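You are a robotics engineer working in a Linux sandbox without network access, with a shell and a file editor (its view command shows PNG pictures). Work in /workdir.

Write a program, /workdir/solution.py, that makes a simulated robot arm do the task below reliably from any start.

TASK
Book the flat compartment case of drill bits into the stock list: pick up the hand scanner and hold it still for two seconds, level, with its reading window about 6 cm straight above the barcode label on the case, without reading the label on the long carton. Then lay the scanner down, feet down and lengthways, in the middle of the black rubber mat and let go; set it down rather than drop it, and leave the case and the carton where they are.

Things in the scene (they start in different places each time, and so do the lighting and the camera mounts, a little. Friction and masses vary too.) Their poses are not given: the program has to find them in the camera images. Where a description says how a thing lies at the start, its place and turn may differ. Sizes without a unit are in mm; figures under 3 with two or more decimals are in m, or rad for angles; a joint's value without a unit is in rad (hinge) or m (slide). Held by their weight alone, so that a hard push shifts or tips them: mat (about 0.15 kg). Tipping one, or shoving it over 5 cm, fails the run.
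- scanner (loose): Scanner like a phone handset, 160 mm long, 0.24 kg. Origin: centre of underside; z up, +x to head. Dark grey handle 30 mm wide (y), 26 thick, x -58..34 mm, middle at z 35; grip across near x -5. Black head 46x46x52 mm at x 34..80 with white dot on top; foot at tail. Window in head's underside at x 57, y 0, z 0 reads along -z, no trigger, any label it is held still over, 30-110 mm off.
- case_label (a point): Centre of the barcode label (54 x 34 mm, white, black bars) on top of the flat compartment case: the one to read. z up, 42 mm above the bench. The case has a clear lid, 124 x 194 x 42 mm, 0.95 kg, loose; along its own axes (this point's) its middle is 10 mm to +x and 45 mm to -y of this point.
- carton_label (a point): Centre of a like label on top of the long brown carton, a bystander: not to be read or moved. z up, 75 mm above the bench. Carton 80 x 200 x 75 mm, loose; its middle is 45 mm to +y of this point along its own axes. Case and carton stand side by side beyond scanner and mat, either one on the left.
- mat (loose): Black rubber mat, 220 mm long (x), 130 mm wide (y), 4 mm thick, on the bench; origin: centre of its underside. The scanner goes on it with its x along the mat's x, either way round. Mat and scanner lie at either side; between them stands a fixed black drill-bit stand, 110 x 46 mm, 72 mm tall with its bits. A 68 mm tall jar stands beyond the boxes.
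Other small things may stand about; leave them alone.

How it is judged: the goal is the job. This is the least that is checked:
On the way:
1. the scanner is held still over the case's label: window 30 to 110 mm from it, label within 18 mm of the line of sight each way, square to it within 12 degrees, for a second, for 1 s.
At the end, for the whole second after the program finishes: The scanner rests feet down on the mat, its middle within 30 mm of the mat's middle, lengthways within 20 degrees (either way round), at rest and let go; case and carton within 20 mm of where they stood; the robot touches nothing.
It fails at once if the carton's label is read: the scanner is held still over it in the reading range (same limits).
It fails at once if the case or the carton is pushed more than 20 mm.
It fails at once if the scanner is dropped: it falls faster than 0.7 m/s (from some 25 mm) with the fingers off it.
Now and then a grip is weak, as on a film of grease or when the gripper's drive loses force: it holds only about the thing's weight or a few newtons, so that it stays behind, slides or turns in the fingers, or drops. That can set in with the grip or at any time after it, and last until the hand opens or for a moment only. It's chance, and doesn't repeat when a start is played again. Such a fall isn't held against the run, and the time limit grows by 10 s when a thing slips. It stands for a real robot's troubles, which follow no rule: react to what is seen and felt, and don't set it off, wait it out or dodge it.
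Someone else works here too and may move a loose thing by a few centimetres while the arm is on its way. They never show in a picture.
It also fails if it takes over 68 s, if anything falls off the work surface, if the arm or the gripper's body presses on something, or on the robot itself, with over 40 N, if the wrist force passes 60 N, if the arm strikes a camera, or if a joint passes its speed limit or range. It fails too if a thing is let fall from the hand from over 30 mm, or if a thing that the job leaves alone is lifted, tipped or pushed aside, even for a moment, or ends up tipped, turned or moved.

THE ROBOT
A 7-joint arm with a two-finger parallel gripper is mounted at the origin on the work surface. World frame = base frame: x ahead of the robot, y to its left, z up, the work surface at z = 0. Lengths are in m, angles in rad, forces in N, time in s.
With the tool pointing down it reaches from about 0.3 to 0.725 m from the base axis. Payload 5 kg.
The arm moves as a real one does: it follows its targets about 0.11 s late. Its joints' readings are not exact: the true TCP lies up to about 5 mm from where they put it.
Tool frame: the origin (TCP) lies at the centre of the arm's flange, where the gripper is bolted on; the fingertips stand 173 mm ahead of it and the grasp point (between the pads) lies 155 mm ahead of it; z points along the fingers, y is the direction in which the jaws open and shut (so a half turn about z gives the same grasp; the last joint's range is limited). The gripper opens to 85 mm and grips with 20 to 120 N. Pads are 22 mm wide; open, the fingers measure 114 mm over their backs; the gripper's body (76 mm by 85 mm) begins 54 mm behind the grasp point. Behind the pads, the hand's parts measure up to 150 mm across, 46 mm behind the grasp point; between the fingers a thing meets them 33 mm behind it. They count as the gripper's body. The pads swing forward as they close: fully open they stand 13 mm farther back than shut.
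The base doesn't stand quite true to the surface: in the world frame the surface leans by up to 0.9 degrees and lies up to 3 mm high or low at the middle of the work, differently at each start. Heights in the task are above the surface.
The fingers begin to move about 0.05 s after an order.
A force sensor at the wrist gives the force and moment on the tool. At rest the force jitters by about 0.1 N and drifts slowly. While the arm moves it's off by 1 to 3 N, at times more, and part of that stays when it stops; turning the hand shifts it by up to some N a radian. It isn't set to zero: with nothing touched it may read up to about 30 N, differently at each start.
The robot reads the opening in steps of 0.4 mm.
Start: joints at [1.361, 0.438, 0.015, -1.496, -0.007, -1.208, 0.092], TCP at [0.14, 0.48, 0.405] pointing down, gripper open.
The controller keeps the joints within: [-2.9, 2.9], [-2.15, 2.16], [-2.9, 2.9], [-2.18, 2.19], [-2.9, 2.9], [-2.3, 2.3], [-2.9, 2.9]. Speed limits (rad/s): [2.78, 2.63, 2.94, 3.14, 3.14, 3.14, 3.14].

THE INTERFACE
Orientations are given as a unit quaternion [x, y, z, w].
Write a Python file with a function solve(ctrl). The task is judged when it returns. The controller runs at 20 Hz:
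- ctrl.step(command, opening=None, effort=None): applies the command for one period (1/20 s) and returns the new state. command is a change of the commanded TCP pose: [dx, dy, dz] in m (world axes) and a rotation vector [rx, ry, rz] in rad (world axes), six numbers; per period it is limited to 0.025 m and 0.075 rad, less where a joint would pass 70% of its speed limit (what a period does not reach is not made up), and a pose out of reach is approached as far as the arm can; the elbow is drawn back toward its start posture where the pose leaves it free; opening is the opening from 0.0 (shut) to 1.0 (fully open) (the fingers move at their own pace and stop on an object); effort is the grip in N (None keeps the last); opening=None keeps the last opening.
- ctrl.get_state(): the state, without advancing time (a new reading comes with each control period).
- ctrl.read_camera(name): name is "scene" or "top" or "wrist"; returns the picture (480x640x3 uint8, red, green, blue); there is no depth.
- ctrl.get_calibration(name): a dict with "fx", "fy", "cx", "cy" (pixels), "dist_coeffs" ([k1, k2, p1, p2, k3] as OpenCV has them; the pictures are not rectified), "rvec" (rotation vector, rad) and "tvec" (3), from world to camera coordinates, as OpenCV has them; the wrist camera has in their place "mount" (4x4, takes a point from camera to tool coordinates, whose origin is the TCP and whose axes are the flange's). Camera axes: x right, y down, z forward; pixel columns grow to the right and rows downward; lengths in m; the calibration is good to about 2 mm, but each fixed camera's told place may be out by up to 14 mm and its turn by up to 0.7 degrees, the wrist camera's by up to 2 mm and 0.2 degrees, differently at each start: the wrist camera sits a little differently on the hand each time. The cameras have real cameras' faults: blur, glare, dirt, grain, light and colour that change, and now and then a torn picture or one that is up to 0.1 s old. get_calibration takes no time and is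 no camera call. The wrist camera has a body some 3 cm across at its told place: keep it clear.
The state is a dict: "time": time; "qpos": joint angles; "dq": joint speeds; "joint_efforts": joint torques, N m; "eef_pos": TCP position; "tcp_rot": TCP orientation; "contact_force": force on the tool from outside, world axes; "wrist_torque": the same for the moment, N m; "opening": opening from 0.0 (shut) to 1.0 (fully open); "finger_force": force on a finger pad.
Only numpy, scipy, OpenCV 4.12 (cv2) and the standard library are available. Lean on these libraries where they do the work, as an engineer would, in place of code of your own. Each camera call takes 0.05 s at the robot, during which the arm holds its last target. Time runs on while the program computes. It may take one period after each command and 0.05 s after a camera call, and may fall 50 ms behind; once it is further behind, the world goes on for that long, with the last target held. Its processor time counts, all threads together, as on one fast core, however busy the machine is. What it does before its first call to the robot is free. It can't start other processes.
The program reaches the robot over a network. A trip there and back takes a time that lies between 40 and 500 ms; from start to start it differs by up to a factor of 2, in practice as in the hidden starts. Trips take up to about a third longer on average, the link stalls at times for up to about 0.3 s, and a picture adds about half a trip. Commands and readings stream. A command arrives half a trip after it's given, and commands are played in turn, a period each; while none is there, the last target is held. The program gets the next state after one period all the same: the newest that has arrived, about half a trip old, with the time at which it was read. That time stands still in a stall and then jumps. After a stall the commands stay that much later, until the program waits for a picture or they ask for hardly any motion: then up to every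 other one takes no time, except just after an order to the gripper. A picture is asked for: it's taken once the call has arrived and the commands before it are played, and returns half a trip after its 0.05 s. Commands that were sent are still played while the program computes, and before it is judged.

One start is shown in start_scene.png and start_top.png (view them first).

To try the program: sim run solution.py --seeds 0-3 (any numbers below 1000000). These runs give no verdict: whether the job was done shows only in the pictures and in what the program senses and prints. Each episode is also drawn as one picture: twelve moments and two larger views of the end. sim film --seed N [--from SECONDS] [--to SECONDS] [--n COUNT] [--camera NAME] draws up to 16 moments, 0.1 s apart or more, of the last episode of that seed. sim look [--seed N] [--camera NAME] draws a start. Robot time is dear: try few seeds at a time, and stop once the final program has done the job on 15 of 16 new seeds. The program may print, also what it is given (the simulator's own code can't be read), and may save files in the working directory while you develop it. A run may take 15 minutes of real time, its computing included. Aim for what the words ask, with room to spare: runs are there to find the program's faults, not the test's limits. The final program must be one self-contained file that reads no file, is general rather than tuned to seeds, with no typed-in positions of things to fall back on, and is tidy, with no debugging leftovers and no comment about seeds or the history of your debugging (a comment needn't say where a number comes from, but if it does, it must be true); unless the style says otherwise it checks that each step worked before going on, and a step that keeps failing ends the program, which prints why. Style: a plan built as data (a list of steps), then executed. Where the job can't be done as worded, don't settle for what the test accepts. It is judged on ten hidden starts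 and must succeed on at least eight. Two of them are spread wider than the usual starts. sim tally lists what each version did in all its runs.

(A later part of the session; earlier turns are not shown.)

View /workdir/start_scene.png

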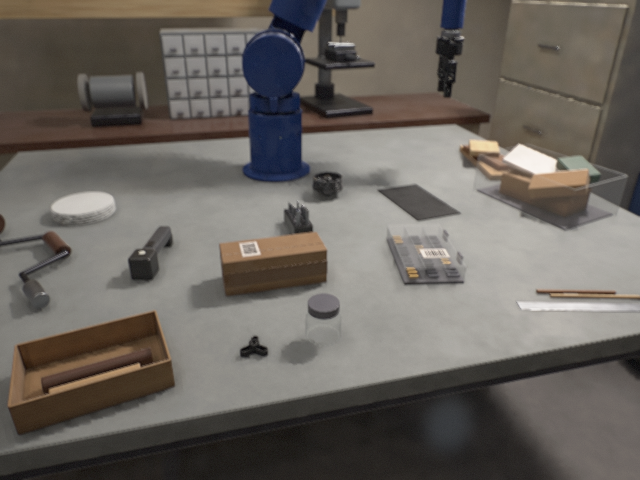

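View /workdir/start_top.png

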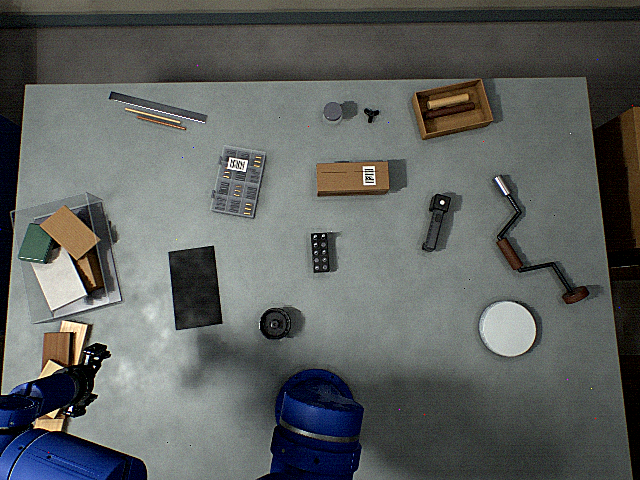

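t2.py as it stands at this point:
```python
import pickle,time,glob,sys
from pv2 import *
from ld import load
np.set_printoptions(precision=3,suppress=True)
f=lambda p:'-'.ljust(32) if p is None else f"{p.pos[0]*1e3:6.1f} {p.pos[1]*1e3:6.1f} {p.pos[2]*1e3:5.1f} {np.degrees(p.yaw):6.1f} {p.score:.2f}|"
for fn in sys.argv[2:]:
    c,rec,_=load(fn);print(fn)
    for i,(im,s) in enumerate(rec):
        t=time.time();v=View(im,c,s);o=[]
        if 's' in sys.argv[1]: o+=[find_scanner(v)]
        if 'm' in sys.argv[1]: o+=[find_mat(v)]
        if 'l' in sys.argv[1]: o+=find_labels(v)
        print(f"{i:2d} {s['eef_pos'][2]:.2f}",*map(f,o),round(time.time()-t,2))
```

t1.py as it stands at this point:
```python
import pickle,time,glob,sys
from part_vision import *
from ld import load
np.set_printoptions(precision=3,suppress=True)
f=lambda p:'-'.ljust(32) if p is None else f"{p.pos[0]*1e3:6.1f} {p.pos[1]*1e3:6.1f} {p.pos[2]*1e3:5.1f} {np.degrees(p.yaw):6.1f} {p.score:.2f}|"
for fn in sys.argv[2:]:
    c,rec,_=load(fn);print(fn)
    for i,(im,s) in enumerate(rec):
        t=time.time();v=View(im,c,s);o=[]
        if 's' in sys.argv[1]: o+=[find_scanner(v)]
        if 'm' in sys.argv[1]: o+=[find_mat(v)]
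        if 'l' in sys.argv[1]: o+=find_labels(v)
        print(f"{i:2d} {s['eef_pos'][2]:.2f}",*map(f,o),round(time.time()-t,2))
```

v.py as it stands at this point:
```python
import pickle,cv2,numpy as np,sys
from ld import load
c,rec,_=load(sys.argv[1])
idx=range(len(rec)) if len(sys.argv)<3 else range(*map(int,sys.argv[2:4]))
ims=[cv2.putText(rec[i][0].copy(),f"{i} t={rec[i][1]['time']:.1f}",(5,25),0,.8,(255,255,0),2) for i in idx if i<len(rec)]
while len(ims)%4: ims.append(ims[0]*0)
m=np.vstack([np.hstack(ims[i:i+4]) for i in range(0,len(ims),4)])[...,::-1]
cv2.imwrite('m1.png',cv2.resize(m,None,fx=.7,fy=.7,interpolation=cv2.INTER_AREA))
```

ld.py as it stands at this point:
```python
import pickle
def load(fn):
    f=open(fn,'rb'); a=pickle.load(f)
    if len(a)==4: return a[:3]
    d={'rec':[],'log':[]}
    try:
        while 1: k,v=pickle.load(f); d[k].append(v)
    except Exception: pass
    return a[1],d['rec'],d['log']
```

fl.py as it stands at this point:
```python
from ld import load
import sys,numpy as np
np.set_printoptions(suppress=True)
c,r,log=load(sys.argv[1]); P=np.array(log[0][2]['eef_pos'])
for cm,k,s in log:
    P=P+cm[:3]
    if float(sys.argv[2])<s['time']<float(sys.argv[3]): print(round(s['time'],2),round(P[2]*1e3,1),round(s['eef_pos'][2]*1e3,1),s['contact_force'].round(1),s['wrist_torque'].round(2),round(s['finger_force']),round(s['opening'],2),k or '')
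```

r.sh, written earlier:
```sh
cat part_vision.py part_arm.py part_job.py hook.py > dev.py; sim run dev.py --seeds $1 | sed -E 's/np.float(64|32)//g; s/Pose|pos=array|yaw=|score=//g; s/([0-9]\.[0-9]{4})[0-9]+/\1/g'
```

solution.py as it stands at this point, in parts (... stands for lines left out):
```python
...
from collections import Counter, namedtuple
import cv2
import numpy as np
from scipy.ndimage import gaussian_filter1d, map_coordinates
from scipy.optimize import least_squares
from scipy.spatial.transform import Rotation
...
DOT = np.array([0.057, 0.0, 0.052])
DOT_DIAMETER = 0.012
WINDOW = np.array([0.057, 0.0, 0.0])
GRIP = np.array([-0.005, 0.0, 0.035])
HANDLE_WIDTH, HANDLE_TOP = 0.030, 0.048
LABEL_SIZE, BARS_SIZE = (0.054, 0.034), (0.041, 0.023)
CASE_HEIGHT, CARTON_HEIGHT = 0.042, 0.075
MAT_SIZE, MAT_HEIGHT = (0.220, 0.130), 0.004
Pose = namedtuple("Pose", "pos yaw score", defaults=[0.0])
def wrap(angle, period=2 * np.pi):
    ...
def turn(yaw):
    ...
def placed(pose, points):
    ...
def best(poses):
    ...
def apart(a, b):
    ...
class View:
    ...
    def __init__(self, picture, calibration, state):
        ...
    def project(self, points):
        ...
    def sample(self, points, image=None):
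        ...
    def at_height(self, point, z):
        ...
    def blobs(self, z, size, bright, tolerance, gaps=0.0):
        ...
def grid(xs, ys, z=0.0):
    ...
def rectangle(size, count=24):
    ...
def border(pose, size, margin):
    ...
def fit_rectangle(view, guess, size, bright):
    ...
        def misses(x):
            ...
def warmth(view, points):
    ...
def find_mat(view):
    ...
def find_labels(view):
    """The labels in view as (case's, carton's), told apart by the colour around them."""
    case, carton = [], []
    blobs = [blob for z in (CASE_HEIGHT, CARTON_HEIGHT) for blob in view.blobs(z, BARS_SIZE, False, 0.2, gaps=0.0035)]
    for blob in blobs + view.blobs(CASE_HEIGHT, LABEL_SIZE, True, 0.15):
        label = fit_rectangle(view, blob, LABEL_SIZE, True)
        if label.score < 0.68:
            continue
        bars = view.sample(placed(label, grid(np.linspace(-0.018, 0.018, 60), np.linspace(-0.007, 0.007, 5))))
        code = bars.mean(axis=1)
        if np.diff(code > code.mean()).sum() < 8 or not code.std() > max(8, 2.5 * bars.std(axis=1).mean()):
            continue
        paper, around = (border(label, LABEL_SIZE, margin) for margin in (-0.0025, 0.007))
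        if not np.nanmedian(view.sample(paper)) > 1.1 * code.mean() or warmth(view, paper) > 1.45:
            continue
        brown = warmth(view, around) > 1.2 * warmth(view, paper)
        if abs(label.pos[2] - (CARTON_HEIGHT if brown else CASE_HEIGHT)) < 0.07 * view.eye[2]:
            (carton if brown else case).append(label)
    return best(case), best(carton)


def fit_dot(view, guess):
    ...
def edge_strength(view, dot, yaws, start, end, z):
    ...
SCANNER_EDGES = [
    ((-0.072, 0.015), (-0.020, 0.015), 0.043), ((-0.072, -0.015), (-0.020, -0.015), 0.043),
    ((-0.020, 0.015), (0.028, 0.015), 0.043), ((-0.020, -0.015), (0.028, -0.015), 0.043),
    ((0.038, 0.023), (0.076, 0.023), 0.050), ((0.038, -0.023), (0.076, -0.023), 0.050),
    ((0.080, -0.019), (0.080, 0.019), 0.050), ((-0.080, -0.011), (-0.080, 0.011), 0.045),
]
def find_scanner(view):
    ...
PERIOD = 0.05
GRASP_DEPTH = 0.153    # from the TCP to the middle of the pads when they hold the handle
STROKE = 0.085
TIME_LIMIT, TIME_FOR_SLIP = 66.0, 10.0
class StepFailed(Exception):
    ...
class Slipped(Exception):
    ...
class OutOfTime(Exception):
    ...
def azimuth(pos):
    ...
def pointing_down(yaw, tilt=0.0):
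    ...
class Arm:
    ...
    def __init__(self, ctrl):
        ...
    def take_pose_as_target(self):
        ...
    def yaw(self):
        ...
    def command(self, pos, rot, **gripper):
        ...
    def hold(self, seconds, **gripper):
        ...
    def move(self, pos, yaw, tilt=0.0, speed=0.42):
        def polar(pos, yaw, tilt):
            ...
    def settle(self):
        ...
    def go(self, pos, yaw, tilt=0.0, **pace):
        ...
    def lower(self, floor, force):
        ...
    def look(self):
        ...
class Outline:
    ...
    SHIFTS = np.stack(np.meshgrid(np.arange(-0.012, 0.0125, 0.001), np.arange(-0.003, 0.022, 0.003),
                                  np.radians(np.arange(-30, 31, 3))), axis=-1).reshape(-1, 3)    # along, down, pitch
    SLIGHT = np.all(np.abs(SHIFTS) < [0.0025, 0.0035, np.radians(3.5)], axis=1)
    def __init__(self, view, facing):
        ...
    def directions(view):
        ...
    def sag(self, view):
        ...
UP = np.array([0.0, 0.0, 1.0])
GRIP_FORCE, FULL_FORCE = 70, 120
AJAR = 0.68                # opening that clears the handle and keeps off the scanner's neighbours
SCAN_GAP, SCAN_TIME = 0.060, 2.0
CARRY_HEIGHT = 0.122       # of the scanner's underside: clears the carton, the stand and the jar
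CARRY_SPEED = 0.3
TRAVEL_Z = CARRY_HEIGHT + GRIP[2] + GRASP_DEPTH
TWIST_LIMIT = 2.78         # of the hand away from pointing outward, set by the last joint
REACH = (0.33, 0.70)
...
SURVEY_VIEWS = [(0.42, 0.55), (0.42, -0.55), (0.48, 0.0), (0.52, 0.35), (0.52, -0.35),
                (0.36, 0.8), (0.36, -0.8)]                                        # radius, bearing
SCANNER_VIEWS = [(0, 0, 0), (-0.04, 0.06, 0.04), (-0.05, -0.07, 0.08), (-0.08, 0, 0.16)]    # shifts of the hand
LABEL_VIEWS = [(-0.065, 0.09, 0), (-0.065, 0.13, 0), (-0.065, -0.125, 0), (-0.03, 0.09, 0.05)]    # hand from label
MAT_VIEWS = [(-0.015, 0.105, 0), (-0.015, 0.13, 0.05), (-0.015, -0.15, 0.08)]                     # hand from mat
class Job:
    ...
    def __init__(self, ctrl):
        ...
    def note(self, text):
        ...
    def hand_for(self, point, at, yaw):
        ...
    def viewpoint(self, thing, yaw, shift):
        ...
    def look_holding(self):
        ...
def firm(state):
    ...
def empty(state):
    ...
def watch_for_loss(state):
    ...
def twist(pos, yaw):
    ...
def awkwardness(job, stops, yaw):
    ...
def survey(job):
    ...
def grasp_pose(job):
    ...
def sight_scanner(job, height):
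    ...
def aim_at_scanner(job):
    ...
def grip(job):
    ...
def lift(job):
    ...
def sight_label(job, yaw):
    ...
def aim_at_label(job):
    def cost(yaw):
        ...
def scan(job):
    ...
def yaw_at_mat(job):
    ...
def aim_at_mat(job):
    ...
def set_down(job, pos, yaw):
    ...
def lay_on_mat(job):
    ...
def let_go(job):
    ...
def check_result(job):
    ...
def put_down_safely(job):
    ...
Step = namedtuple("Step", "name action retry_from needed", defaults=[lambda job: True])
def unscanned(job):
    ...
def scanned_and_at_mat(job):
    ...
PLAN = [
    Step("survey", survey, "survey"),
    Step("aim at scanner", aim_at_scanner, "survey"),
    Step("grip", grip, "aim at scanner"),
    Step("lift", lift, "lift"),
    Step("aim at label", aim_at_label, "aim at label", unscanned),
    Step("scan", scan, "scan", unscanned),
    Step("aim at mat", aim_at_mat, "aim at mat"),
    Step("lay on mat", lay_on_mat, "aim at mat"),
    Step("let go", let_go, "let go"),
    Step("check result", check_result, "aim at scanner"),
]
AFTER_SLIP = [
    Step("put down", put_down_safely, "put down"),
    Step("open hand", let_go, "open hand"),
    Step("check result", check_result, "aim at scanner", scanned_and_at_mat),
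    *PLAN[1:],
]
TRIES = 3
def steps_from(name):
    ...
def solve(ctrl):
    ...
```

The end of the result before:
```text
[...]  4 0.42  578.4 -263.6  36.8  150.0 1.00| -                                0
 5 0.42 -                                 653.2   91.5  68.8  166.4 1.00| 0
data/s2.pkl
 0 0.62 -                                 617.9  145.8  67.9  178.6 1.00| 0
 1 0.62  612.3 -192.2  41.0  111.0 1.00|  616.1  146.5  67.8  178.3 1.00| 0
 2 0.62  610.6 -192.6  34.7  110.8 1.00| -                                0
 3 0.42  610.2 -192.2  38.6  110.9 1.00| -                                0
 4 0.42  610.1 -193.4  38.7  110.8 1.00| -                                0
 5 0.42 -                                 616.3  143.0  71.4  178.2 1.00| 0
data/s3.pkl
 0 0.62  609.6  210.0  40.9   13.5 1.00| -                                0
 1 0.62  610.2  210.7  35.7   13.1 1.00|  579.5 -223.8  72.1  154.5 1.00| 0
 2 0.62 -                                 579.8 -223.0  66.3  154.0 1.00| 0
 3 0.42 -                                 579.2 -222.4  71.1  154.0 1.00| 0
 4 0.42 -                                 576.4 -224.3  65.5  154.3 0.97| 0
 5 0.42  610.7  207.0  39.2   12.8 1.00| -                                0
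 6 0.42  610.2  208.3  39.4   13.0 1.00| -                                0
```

```bash
cd /workdir; sed 's/^        brown = /        P=view.sample(paper); print("  L",round(view.eye[2],1),round(label.score,2),round(float(1-np.percentile(code,10)\/np.nanmedian(P)),2),np.diff(code > code.mean()).sum(),round(float(np.nanmedian(np.abs(np.diff(P)))\/code.std()),2),round(float(np.nanpercentile(np.abs(np.diff(P)),85)\/code.std()),2),round(float(bars.std(axis=1).mean()\/code.std()),2),label.pos.round(3))\n&/' part_vision.py > pv2.py; python3 t2.py l data/*.pkl | grep "^  L" > o.txt; echo low score; awk '$3<0.86' o.txt | sort -k2,2 -k4,4n | uniq; echo low depth;  awk '$3>=0.86' o.txt | sort -k4,4n | head -8; awk '$3>=0.86 && $2<0.4' o.txt | sort -k4,4n | head -4;awk '$3>=0.86 && $2<0.4' o.txt | sort -k5,5n | head -4
```

```text
low score
  L 0.3 0.72 0.22 8 0.11 0.36 0.34 [ 0.613 -0.022  0.034]
  L 0.3 0.79 0.23 10 0.12 0.4 0.17 [0.705 0.182 0.044]
  L 0.3 0.76 0.24 10 0.13 0.42 0.19 [0.704 0.182 0.043]
  L 0.3 0.74 0.25 8 0.12 0.47 0.2 [ 0.694 -0.087  0.04 ]
  L 0.3 0.75 0.28 8 0.12 0.29 0.4 [ 0.663 -0.051  0.041]
  L 0.3 0.7 0.56 21 0.05 0.23 0.16 [ 0.646 -0.096  0.061]
  L 0.3 0.81 0.6 18 0.04 0.08 0.09 [0.609 0.209 0.046]
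  L 0.3 0.82 0.61 18 0.03 0.09 0.09 [0.609 0.21  0.046]
  L 0.3 0.74 0.63 20 0.04 0.11 0.12 [ 0.577 -0.126  0.047]
  L 0.3 0.75 0.64 20 0.05 0.12 0.1 [ 0.579 -0.125  0.047]
  L 0.4 0.74 0.22 10 0.16 0.57 0.24 [ 0.562 -0.217  0.062]
  L 0.4 0.69 0.23 8 0.19 0.41 0.23 [ 0.575 -0.179  0.035]
  L 0.4 0.72 0.26 10 0.21 0.68 0.21 [0.677 0.155 0.046]
  L 0.4 0.7 0.27 10 0.28 0.63 0.24 [0.677 0.155 0.05 ]
  L 0.4 0.75 0.48 20 0.03 0.06 0.13 [0.611 0.206 0.047]
  L 0.4 0.72 0.53 18 0.05 0.11 0.12 [ 0.583 -0.261  0.052]
  L 0.4 0.72 0.55 20 0.03 0.07 0.09 [0.606 0.211 0.052]
  L 0.4 0.71 0.63 18 0.04 0.1 0.06 [ 0.577 -0.264  0.047]
  L 0.6 0.81 0.22 8 0.14 0.34 0.27 [ 0.526 -0.203  0.064]
  L 0.6 0.75 0.39 8 0.08 0.56 0.4 [ 0.599 -0.246  0.057]
  L 0.6 0.85 0.48 10 0.03 0.08 0.07 [ 0.581 -0.127  0.038]
  L 0.6 0.85 0.48 10 0.03 0.09 0.07 [ 0.581 -0.128  0.037]
  L 0.6 0.81 0.56 9 0.04 0.08 0.15 [0.653 0.099 0.061]
low depth
  L 0.4 0.98 0.21 8 0.11 0.22 0.4 [ 0.613 -0.196  0.064]
  L 0.4 0.9 0.28 14 0.09 0.39 0.21 [ 0.545 -0.228  0.047]
  L 0.3 1.0 0.29 19 0.03 0.06 0.09 [ 0.599 -0.073  0.041]
  L 0.3 1.0 0.29 19 0.03 0.06 0.09 [ 0.599 -0.073  0.041]
  L 0.3 1.0 0.3 19 0.03 0.06 0.05 [ 0.597 -0.075  0.039]
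  L 0.3 1.0 0.3 19 0.03 0.06 0.05 [ 0.597 -0.075  0.039]
  L 0.6 1.0 0.3 10 0.01 0.03 0.12 [0.651 0.203 0.057]
  L 0.6 1.0 0.3 10 0.01 0.03 0.12 [0.651 0.203 0.057]
  L 0.3 1.0 0.29 19 0.03 0.06 0.09 [ 0.599 -0.073  0.041]
  L 0.3 1.0 0.29 19 0.03 0.06 0.09 [ 0.599 -0.073  0.041]
  L 0.3 1.0 0.3 19 0.03 0.06 0.05 [ 0.597 -0.075  0.039]
  L 0.3 1.0 0.3 19 0.03 0.06 0.05 [ 0.597 -0.075  0.039]
  L 0.3 0.99 0.6 17 0.06 0.13 0.15 [ 0.649 -0.105  0.038]
  L 0.3 0.88 0.61 19 0.02 0.03 0.07 [0.657 0.204 0.044]
  L 0.3 0.89 0.6 19 0.02 0.03 0.07 [0.657 0.203 0.044]
  L 0.3 0.93 0.62 19 0.04 0.09 0.24 [ 0.611 -0.192  0.04 ]
```

```bash
cd /workdir; python3 t1.py l data/*.pkl | cut -c1-73 > before.txt; python3 - <<'E'
s=open('part_vision.py').read()
a=s.index("        if not np.nanmedian(view.sample(paper))"); b=s.index("        brown = ")
s=s[:a]+'''        margin = view.sample(paper)
        plain = np.nanpercentile(np.abs(np.diff(margin)), 85) < 0.2 * code.std()
        if not (plain and np.nanmedian(margin) > 1.1 * code.mean() and warmth(view, paper) < 1.45):
            continue
'''+s[b:]
s=s.replace("border(label, LABEL_SIZE, margin) for margin in (-0.0025, 0.007)","border(label, LABEL_SIZE, step) for step in (-0.0025, 0.007)")
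s=s.replace('''"""The labels in view as (case's, carton's), told apart by the colour around them."""''','''"""The labels in view (bars in a plain white margin) as (case's, carton's), told apart by the colour around."""''')
open('part_vision.py','w').write(s)
E
python3 t1.py l data/*.pkl | cut -c1-73 > after.txt; diff before.txt after.txt; cat part_vision.py part_arm.py part_hand.py part_job.py > solution.py; bash r.sh 20-27
```

```text
26c26
<  9 0.29  613.0  -22.1  34.3  136.4 0.72| -                               
---
>  9 0.29 -                                -                               
42c42
< 11 0.30  694.3  -86.6  40.1  131.0 0.74| -                               
---
> 11 0.30 -                                -                               
83c83
<  7 0.29  704.9  182.2  43.9   93.3 0.79| -                               
---
>  7 0.29 -                                -                               
153c153
<  7 0.29  704.2  181.9  43.3   93.5 0.76| -                               
---
>  7 0.29 -                                -                               
seed 20: ran (37.36 s, 1.62 s of it while the program computed)
  peaks (forces smoothed over 0.04 s; joint_speed as a share of its limit): {'wrist_N': 15.31, 'joint_speed': 0.32}; upsets: ['scanner was moved 26 mm at 8.0 s']
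  printed:
    data/r220578675.pkl
      6.0 s  survey: scanner at [0.441 0.266], mat at [ 0.366 -0.221], label at [0.688 0.175], carton_label at [ 0.609 -0.273]
     10.6 s  aim at scanner: scanner at [ 0.422  0.284 -0.003]
     12.8 s  grip: fingers 29 mm apart, 69 N
     14.8 s  lift: done
     17.1 s  aim at label: label at [0.689 0.177 0.04 ]
     22.6 s  scan: window 60 mm above the label, 0 mm aside, still to 3.5 mm
     26.2 s  aim at mat: mat at [ 0.368 -0.222  0.005]
     33.4 s  lay on mat: touch felt at +1 mm from the expected height
     35.0 s  let go: done
     35.9 s  check result: the scanner lies 3 mm and 0 degrees off the middle of the mat
seed 21: ran (35.57 s, 1.72 s of it while the program computed)
  peaks (forces smoothed over 0.04 s; joint_speed as a share of its limit): {'wrist_N': 13.05, 'joint_speed': 0.32}
  printed:
    data/r220578703.pkl
      6.1 s  survey: scanner at [ 0.47 -0.24], mat at [0.379 0.223], label at [0.713 0.065], carton_label at [ 0.639 -0.213]
      9.8 s  aim at scanner: scanner at [ 0.472 -0.24   0.006]
     12.1 s  grip: fingers 29 mm apart, 69 N
     14.1 s  lift: done
     17.1 s  aim at label: label at [0.71  0.071 0.036]
     23.1 s  scan: window 60 mm above the label, 1 mm aside, still to 2.0 mm
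     25.9 s  aim at mat: mat at [0.376 0.227 0.004]
     31.8 s  lay on mat: touch felt at +7 mm from the expected height
     33.3 s  let go: done
     34.1 s  check result: the scanner lies 6 mm and 1 degrees off the middle of the mat
seed 22: ran (37.53 s, 1.55 s of it while the program computed)
  peaks (forces smoothed over 0.04 s; joint_speed as a share of its limit): {'wrist_N': 11.31, 'joint_speed': 0.33}
  printed:
    data/r220578695.pkl
      5.9 s  survey: scanner at [0.415 0.315], mat at [ 0.314 -0.327], label at [ 0.515 -0.198], carton_label at [0.69 0.13]
     11.7 s  aim at scanner: scanner at [ 0.416  0.319 -0.002]
     13.9 s  grip: fingers 29 mm apart, 70 N
     15.8 s  lift: done
     19.5 s  aim at label: label at [ 0.514 -0.192  0.039]
     25.2 s  scan: window 61 mm above the label, 1 mm aside, still to 2.3 mm
     27.8 s  aim at mat: mat at [ 0.314 -0.327  0.003]
     33.8 s  lay on mat: touch felt at +7 mm from the expected height
     35.3 s  let go: done
     36.1 s  check result: the scanner lies 2 mm and 0 degrees off the middle of the mat
seed 23: ran (32.48 s, 2.09 s of it while the program computed)
  peaks (forces smoothed over 0.04 s; joint_speed as a share of its limit): {'wrist_N': 16.67, 'joint_speed': 0.29}; upsets: ['scanner was moved 27 mm at 7.3 s']
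  printed:
    data/r220578675.pkl
      5.8 s  survey: scanner at [ 0.469 -0.154], mat at [0.465 0.268], label at [ 0.662 -0.072], carton_label at [0.669 0.152]
      9.8 s  aim at scanner: scanner at [ 0.489 -0.13   0.013]
     11.9 s  grip: fingers 29 mm apart, 69 N
     13.7 s  lift: done
     15.7 s  aim at label: label at [ 0.669 -0.069  0.049]
     20.9 s  scan: window 60 mm above the label, 1 mm aside, still to 2.3 mm
     23.8 s  aim at mat: mat at [0.466 0.27  0.003]
     28.8 s  lay on mat: touch felt at +11 mm from the expected height
     30.3 s  let go: done
     31.0 s  check result: the scanner lies 4 mm and 0 degrees off the middle of the mat
seed 24: ran (67.43 s, 3.4 s of it while the program computed)
  peaks (forces smoothed over 0.04 s; joint_speed as a share of its limit): {'wrist_N': 43.64, 'joint_speed': 0.42}; upsets: ['scanner was moved 35 mm at 10.1 s']
  printed:
    data/r220652358.pkl
      8.2 s  survey: scanner at [0.391 0.356], mat at [ 0.444 -0.334], label at [0.614 0.288], carton_label at [ 0.629 -0.216]
     12.4 s  aim at scanner: scanner at [0.36  0.34  0.002]
     14.8 s  grip: fingers 29 mm apart, 69 N
     16.6 s  lift: done
     18.9 s  aim at label: label at [0.616 0.289 0.047]
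     24.8 s  scan FAILED: window 60 mm above the label, 1 mm aside, still to 5.5 mm
     30.9 s  scan: window 61 mm above the label, 1 mm aside, still to 3.1 mm
     34.0 s  aim at mat: mat at [ 0.443 -0.334 -0.005]
     41.0 s  lay on mat: touch felt at +4 mm from the expected height
     42.6 s  let go: done
     43.3 s  check result FAILED: the scanner lies 19 mm and 0 degrees off the middle of the mat
     48.8 s  aim at scanner: scanner at [ 0.44  -0.333  0.016]
     52.9 s  grip FAILED: no proper hold: fingers 29 mm apart, 22 N
     55.2 s  aim at scanner: scanner at [ 0.44  -0.333  0.014]
     57.4 s  grip: fingers 28 mm apart, 70 N
     59.2 s  lift: done
     61.2 s  aim at mat: mat at [ 0.44  -0.333 -0.004]
     65.5 s  lay on mat: touch felt at +17 mm from the expected height
     66.0 s  giving up: the time ran out during 'let go'
seed 25: ran (36.56 s, 2.08 s of it while the program computed)
  peaks (forces smoothed over 0.04 s; joint_speed as a share of its limit): {'wrist_N': 15.76, 'joint_speed': 0.32}
  printed:
    data/r220652356.pkl
      6.1 s  survey: scanner at [ 0.358 -0.37 ], mat at [0.267 0.322], label at [0.517 0.184], carton_label at [ 0.624 -0.26 ]
     10.6 s  aim at scanner: scanner at [ 0.359 -0.37   0.005]
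     12.8 s  grip: fingers 29 mm apart, 35 N
     14.7 s  lift: done
     18.6 s  aim at label: label at [0.518 0.185 0.041]
     24.0 s  scan: window 59 mm above the label, 1 mm aside, still to 1.9 mm
     26.4 s  aim at mat: mat at [0.268 0.323 0.004]
     32.7 s  lay on mat: touch felt at +4 mm from the expected height
     34.3 s  let go: done
     35.1 s  check result: the scanner lies 2 mm and 0 degrees off the middle of the mat
seed 26: ran (37.0 s, 2.1 s of it while the program computed)
  peaks (forces smoothed over 0.04 s; joint_speed as a share of its limit): {'wrist_N': 17.74, 'joint_speed': 0.29}
  printed:
    data/r220656733.pkl
      6.1 s  survey: scanner at [ 0.339 -0.285], mat at [0.505 0.302], label at [ 0.49  -0.177], carton_label at [0.71  0.104]
      9.8 s  aim at scanner: scanner at [ 0.338 -0.285 -0.001]
     12.1 s  grip: fingers 29 mm apart, 69 N
     13.9 s  lift: done
     15.8 s  aim at label: label at [ 0.49  -0.177  0.041]
     21.6 s  scan: window 61 mm above the label, 1 mm aside, still to 3.7 mm
     25.1 s  aim at mat: mat at [ 0.506  0.304 -0.002]
     32.9 s  lay on mat: touch felt at +2 mm from the expected height
     34.6 s  let go: done
     35.5 s  check result: the scanner lies 5 mm and 0 degrees off the middle of the mat
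seed 27: ran (37.56 s, 2.36 s of it while the program computed)
  peaks (forces smoothed over 0.04 s; joint_speed as a share of its limit): {'wrist_N': 14.13, 'joint_speed': 0.38}; upsets: ['scanner was moved 32 mm at 8.5 s']
  printed:
    data/r220657466.pkl
      6.4 s  survey: scanner at [0.523 0.169], mat at [ 0.342 -0.37 ], label at [0.643 0.228], carton_label at [ 0.618 -0.21 ]
     11.3 s  aim at scanner: scanner at [0.493 0.189 0.005]
     13.6 s  grip: fingers 29 mm apart, 69 N
     15.5 s  lift: done
     18.1 s  aim at label: label at [0.645 0.23  0.046]
     23.6 s  scan: window 60 mm above the label, 1 mm aside, still to 1.5 mm
     27.6 s  aim at mat: mat at [ 0.342 -0.369 -0.003]
     33.8 s  lay on mat: touch felt at +6 mm from the expected height
     35.3 s  let go: done
     36.1 s  check result: the scanner lies 4 mm and 0 degrees off the middle of the mat
seed 20 drawn, picture: /workdir/pics/film_33_20.png
seed 21 drawn, picture: /workdir/pics/film_33_21.png
seed 22 drawn, picture: /workdir/pics/film_33_22.png
seed 23 drawn, picture: /workdir/pics/film_33_23.png
seed 24 drawn, picture: /workdir/pics/film_33_24.png
seed 25 drawn, picture: /workdir/pics/film_33_25.png
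seed 26 drawn, picture: /workdir/pics/film_33_26.png
seed 27 drawn, picture: /workdir/pics/film_33_27.png
8 run
```

```bash
cd /workdir; python3 t1.py sm data/r220652358.pkl;python3 v.py data/r220652358.pkl 12 24; python3 - <<'E'
from ld import load
import numpy as np
np.set_printoptions(precision=1,suppress=True,linewidth=200)
c,r,log=load('data/r220652358.pkl')
for cm,k,s in log:
    if 19.5<s['time']<23.2: print(round(s['time'],2),cm[:3]*1e3,s['eef_pos']*1e3,np.abs(s['dq']).max().round(2))
E
python3 fl.py data/r220652358.pkl 40 41.6
```

View /workdir/m1.png

```text
data/r220652358.pkl
 0 0.64  390.8  356.0   0.0  225.8 3.66| -                                0.44
 1 0.64 -                                 444.0 -333.8  -3.6  168.2 1.00| 0.21
 2 0.64  390.0  358.4   0.0  226.3 3.23|  445.7 -332.1  -2.2  168.4 1.00| 0.26
 3 0.30  358.7  340.6  -0.2  225.5 4.23| -                                0.15
 4 0.24  359.9  340.5   1.7  225.5 3.81| -                                0.13
 5 0.19 -                                -                                0.07
 6 0.21 -                                -                                0.08
 7 0.31 -                                -                                0.09
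 8 0.30 -                                -                                0.09
 9 0.31 -                                -                                0.1
10 0.30 -                                -                                0.09
11 0.31 -                                -                                0.09
12 0.31 -                                 443.2 -333.9  -4.9  168.1 0.99| 0.16
13 0.23 -                                -                                0.09
14 0.34  461.2 -339.0  26.8  168.3 3.12|  443.8 -332.7  -4.9  168.2 1.00| 0.16
15 0.33  441.8 -333.7  19.5  168.3 2.90|  439.5 -334.1  -4.4  168.1 0.96| 0.17
16 0.26  440.5 -333.2  15.8  168.3 3.53|  440.1 -334.2  -3.9  168.2 0.77| 0.17
17 0.20 -                                -                                0.13
18 0.30  440.6 -332.8  19.4  168.3 3.64|  440.2 -333.9  -3.6  168.1 0.92| 0.18
19 0.26  440.3 -332.7  14.4  168.3 3.63|  440.1 -333.3  -3.2  168.3 0.80| 0.16
20 0.20 -                                -                                0.14
21 0.22 -                                 439.7 -333.8  -4.7  168.2 0.69| 0.15
22 0.31 -                                 439.6 -333.3  -3.9  168.2 0.94| 0.17
23 0.23 -                                -                                0.15
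19.53 [ 4.8  8.2 -0.9] [541.7 215.2 310.9] 0.31
19.58 [ 5.1  9.1 -1. ] [544.7 219.4 310.6] 0.42
19.62 [ 5.2  9.6 -1. ] [548.2 223.4 310.2] 0.5
19.67 [ 5.1  9.9 -1. ] [552.3 228.1 309.8] 0.58
19.73 [ 4.9 10.  -1. ] [559.3 238.6 308.5] 0.68
19.77 [ 4.8 10.2 -1. ] [563.7 246.6 307.5] 0.72
19.82 [ 4.6 10.3 -1. ] [568.8 257.1 306.1] 0.75
19.88 [ 4.4 10.3 -1. ] [574.5 269.5 304.3] 0.77
19.92 [ 4.1 10.  -1. ] [577.6 276.5 303.4] 0.79
19.98 [ 3.6  9.2 -0.9] [583.  288.7 302. ] 0.82
20.02 [ 3.   8.  -0.8] [587.6 299.  300.9] 0.84
20.08 [ 2.3  6.3 -0.6] [592.5 310.8 299.7] 0.83
20.12 [ 1.6  4.6 -0.4] [595.6 318.8 298.6] 0.75
20.18 [ 1.   2.9 -0.3] [598.5 327.3 297.2] 0.67
20.23 [ 0.5  1.5 -0.1] [601.2 335.6 295.7] 0.57
20.27 [ 0.2  0.6 -0.1] [602.7 340.5 294.7] 0.46
20.32 [ 0.   0.1 -0. ] [603.9 345.  293.8] 0.32
20.37 [0. 0. 0.] [604.5 347.3 293.2] 0.19
20.43 [0. 0. 0.] [604.9 348.7 292.9] 0.05
20.47 [0. 0. 0.] [604.8 348.9 293.2] 0.02
20.52 [0. 0. 0.] [604.8 348.7 293.2] 0.01
20.57 [0. 0. 0.] [604.7 348.7 293.2] 0.0
20.62 [0. 0. 0.] [604.7 348.7 293.2] 0.0
20.68 [0. 0. 0.] [604.7 348.7 293.2] 0.0
20.73 [0. 0. 0.] [604.9 348.7 293.4] 0.02
20.77 [0. 0. 0.] [605.1 348.8 293.7] 0.02
20.82 [0. 0. 0.] [605.2 349.1 294.1] 0.02
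20.88 [0. 0. 0.] [605.2 349.5 294.3] 0.01
20.93 [0. 0. 0.] [605.  350.1 294.4] 0.02
20.98 [0. 0. 0.] [604.8 350.5 294.5] 0.01
21.03 [0. 0. 0.] [604.6 351.  294.6] 0.01
21.08 [0. 0. 0.] [604.4 351.5 294.6] 0.04
21.12 [0. 0. 0.] [604.2 351.8 294.7] 0.03
21.12 [0. 0. 0.] [604.2 351.8 294.7] 0.03
21.12 [0. 0. 0.] [604.2 351.8 294.7] 0.03
21.12 [0. 0. 0.] [604.2 351.8 294.7] 0.03
21.12 [0. 0. 0.] [604.2 351.8 294.7] 0.03
21.38 [0. 0. 0.] [604.9 350.  295.3] 0.01
21.43 [0. 0. 0.] [604.9 350.  295.3] 0.01
21.48 [0. 0. 0.] [604.9 350.  295.3] 0.01
21.52 [0. 0. 0.] [604.8 350.1 295.3] 0.01
21.57 [0. 0. 0.] [604.7 350.1 295.2] 0.01
21.62 [0. 0. 0.] [604.7 350.1 295.3] 0.02
21.68 [0. 0. 0.] [604.9 350.  295.6] 0.03
21.73 [0. 0. 0.] [605.  350.  295.8] 0.02
21.77 [0. 0. 0.] [605.  349.9 296. ] 0.02
21.82 [0. 0. 0.] [605.  350.  296.1] 0.01
21.88 [0. 0. 0.] [605.  350.  296.1] 0.01
21.93 [0. 0. 0.] [604.9 350.1 296.2] 0.01
21.98 [0. 0. 0.] [604.9 350.1 296.2] 0.01
22.02 [0. 0. 0.] [604.9 350.1 296.3] 0.01
22.07 [0. 0. 0.] [604.9 350.1 296.4] 0.01
22.12 [0. 0. 0.] [604.8 349.9 296.5] 0.02
22.18 [0. 0. 0.] [604.8 349.8 296.6] 0.01
22.22 [0. 0. 0.] [604.8 349.8 296.6] 0.01
22.27 [0. 0. 0.] [604.8 349.8 296.7] 0.01
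22.32 [0. 0. 0.] [604.8 349.8 296.8] 0.01
22.38 [0. 0. 0.] [604.8 349.8 296.9] 0.01
22.43 [0. 0. 0.] [604.8 349.8 297. ] 0.01
22.48 [0. 0. 0.] [604.8 349.8 297. ] 0.01
22.52 [0. 0. 0.] [604.8 349.8 297.1] 0.01
22.57 [0. 0. 0.] [604.8 349.8 297.2] 0.01
22.63 [0. 0. 0.] [604.8 349.8 297.3] 0.01
22.68 [0. 0. 0.] [604.8 349.8 297.3] 0.01
22.73 [0. 0. 0.] [604.8 349.8 297.4] 0.01
22.77 [0. 0. 0.] [604.8 349.8 297.5] 0.01
22.82 [0. 0. 0.] [604.8 349.8 297.5] 0.01
22.88 [0. 0. 0.] [604.8 349.9 297.6] 0.01
22.93 [0. 0. 0.] [604.8 349.9 297.6] 0.01
40.05 190.8 192.5 [ 0.1 -1.   0.7] [ 0.02 -0.    0.03] 69 0.34 
40.08 190.5 192.3 [-0.1 -0.5  0.8] [ 0.02 -0.    0.01] 69 0.34 
40.14 190.2 191.9 [ 0.1 -0.5  0.6] [ 0.01 -0.    0.02] 69 0.34 
40.2 189.9 191.6 [ 0.3 -0.8  0.3] [ 0.02 -0.    0.01] 69 0.34 
40.24 189.6 191.3 [ 0.2 -0.7  0.2] [0.02 0.   0.02] 69 0.34 
40.29 189.3 191.0 [ 0.1 -0.7  0.6] [0.01 0.   0.02] 69 0.34 
40.34 189.0 190.7 [-0.  -0.4  0.6] [ 0.01 -0.01  0.01] 69 0.34 
40.39 188.7 190.4 [-0.1 -0.5  0.6] [0.01 0.   0.02] 69 0.34 
40.45 188.4 190.1 [-0.2 -0.5  0.7] [0.01 0.02 0.03] 69 0.34 
40.49 188.1 189.8 [-0.3 -0.5  0.8] [0.02 0.   0.02] 69 0.34 
40.54 187.8 189.5 [-0.1 -0.3  0.4] [ 0.02 -0.    0.01] 69 0.34 
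40.59 187.5 189.2 [-0.  -0.3  0.4] [0.   0.   0.01] 69 0.34 
40.64 187.2 188.9 [-0.5 -0.6  0.5] [ 0.02 -0.    0.01] 69 0.34 
40.69 186.9 188.6 [-0.3 -0.4  0.4] [0.02 0.   0.02] 69 0.34 
40.74 186.6 188.3 [-0.  -0.7  0.4] [ 0.02 -0.01  0.02] 69 0.34 
40.79 186.3 188.0 [ 0.  -0.4  0.3] [ 0.02 -0.    0.01] 69 0.34 
40.84 186.0 187.7 [-0.5 -0.6  0. ] [ 0.01 -0.01  0.01] 69 0.34 
40.89 185.7 187.5 [-1.1 -0.5  2.6] [0.07 0.03 0.04] 69 0.34 
40.95 185.4 187.2 [-2.5  1.   6.6] [0.24 0.03 0.08] 70 0.34 
41.0 187.7 187.0 [-3.5  1.8  9.5] [0.42 0.07 0.13] 70 0.34 
41.04 187.7 186.9 [-3.9  2.1 12.1] [0.52 0.09 0.16] 71 0.34 {'opening': 0.68}
41.08 187.7 186.7 [-4.7  3.  14.1] [0.63 0.12 0.19] 71 0.34 
41.14 187.7 186.6 [-5.   2.9 15. ] [0.7  0.11 0.2 ] 71 0.34 
41.19 187.7 186.6 [-0.2 -0.5  2.2] [0.03 0.06 0.01] 0 0.4 
41.25 187.7 186.5 [ 0.1 -0.4  2.6] [0.01 0.04 0.01] 0 0.5 
41.29 187.7 186.5 [ 0.2 -0.9  2.6] [0.02 0.05 0.03] 0 0.57 
41.34 187.7 186.4 [ 0.2 -0.6  2.5] [0.01 0.05 0.01] 0 0.66 
41.39 187.7 186.4 [ 0.3 -0.9  2.5] [0.01 0.05 0.01] 0 0.68 
41.43 187.7 186.4 [ 0.1 -0.6  2.4] [0.02 0.04 0.02] 0 0.68 
41.49 187.7 186.4 [ 0.2 -0.8  2.4] [0.02 0.03 0.02] 0 0.68 
41.55 187.8 186.4 [ 0.5 -1.1  2.4] [0.01 0.02 0.02] 0 0.68
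```

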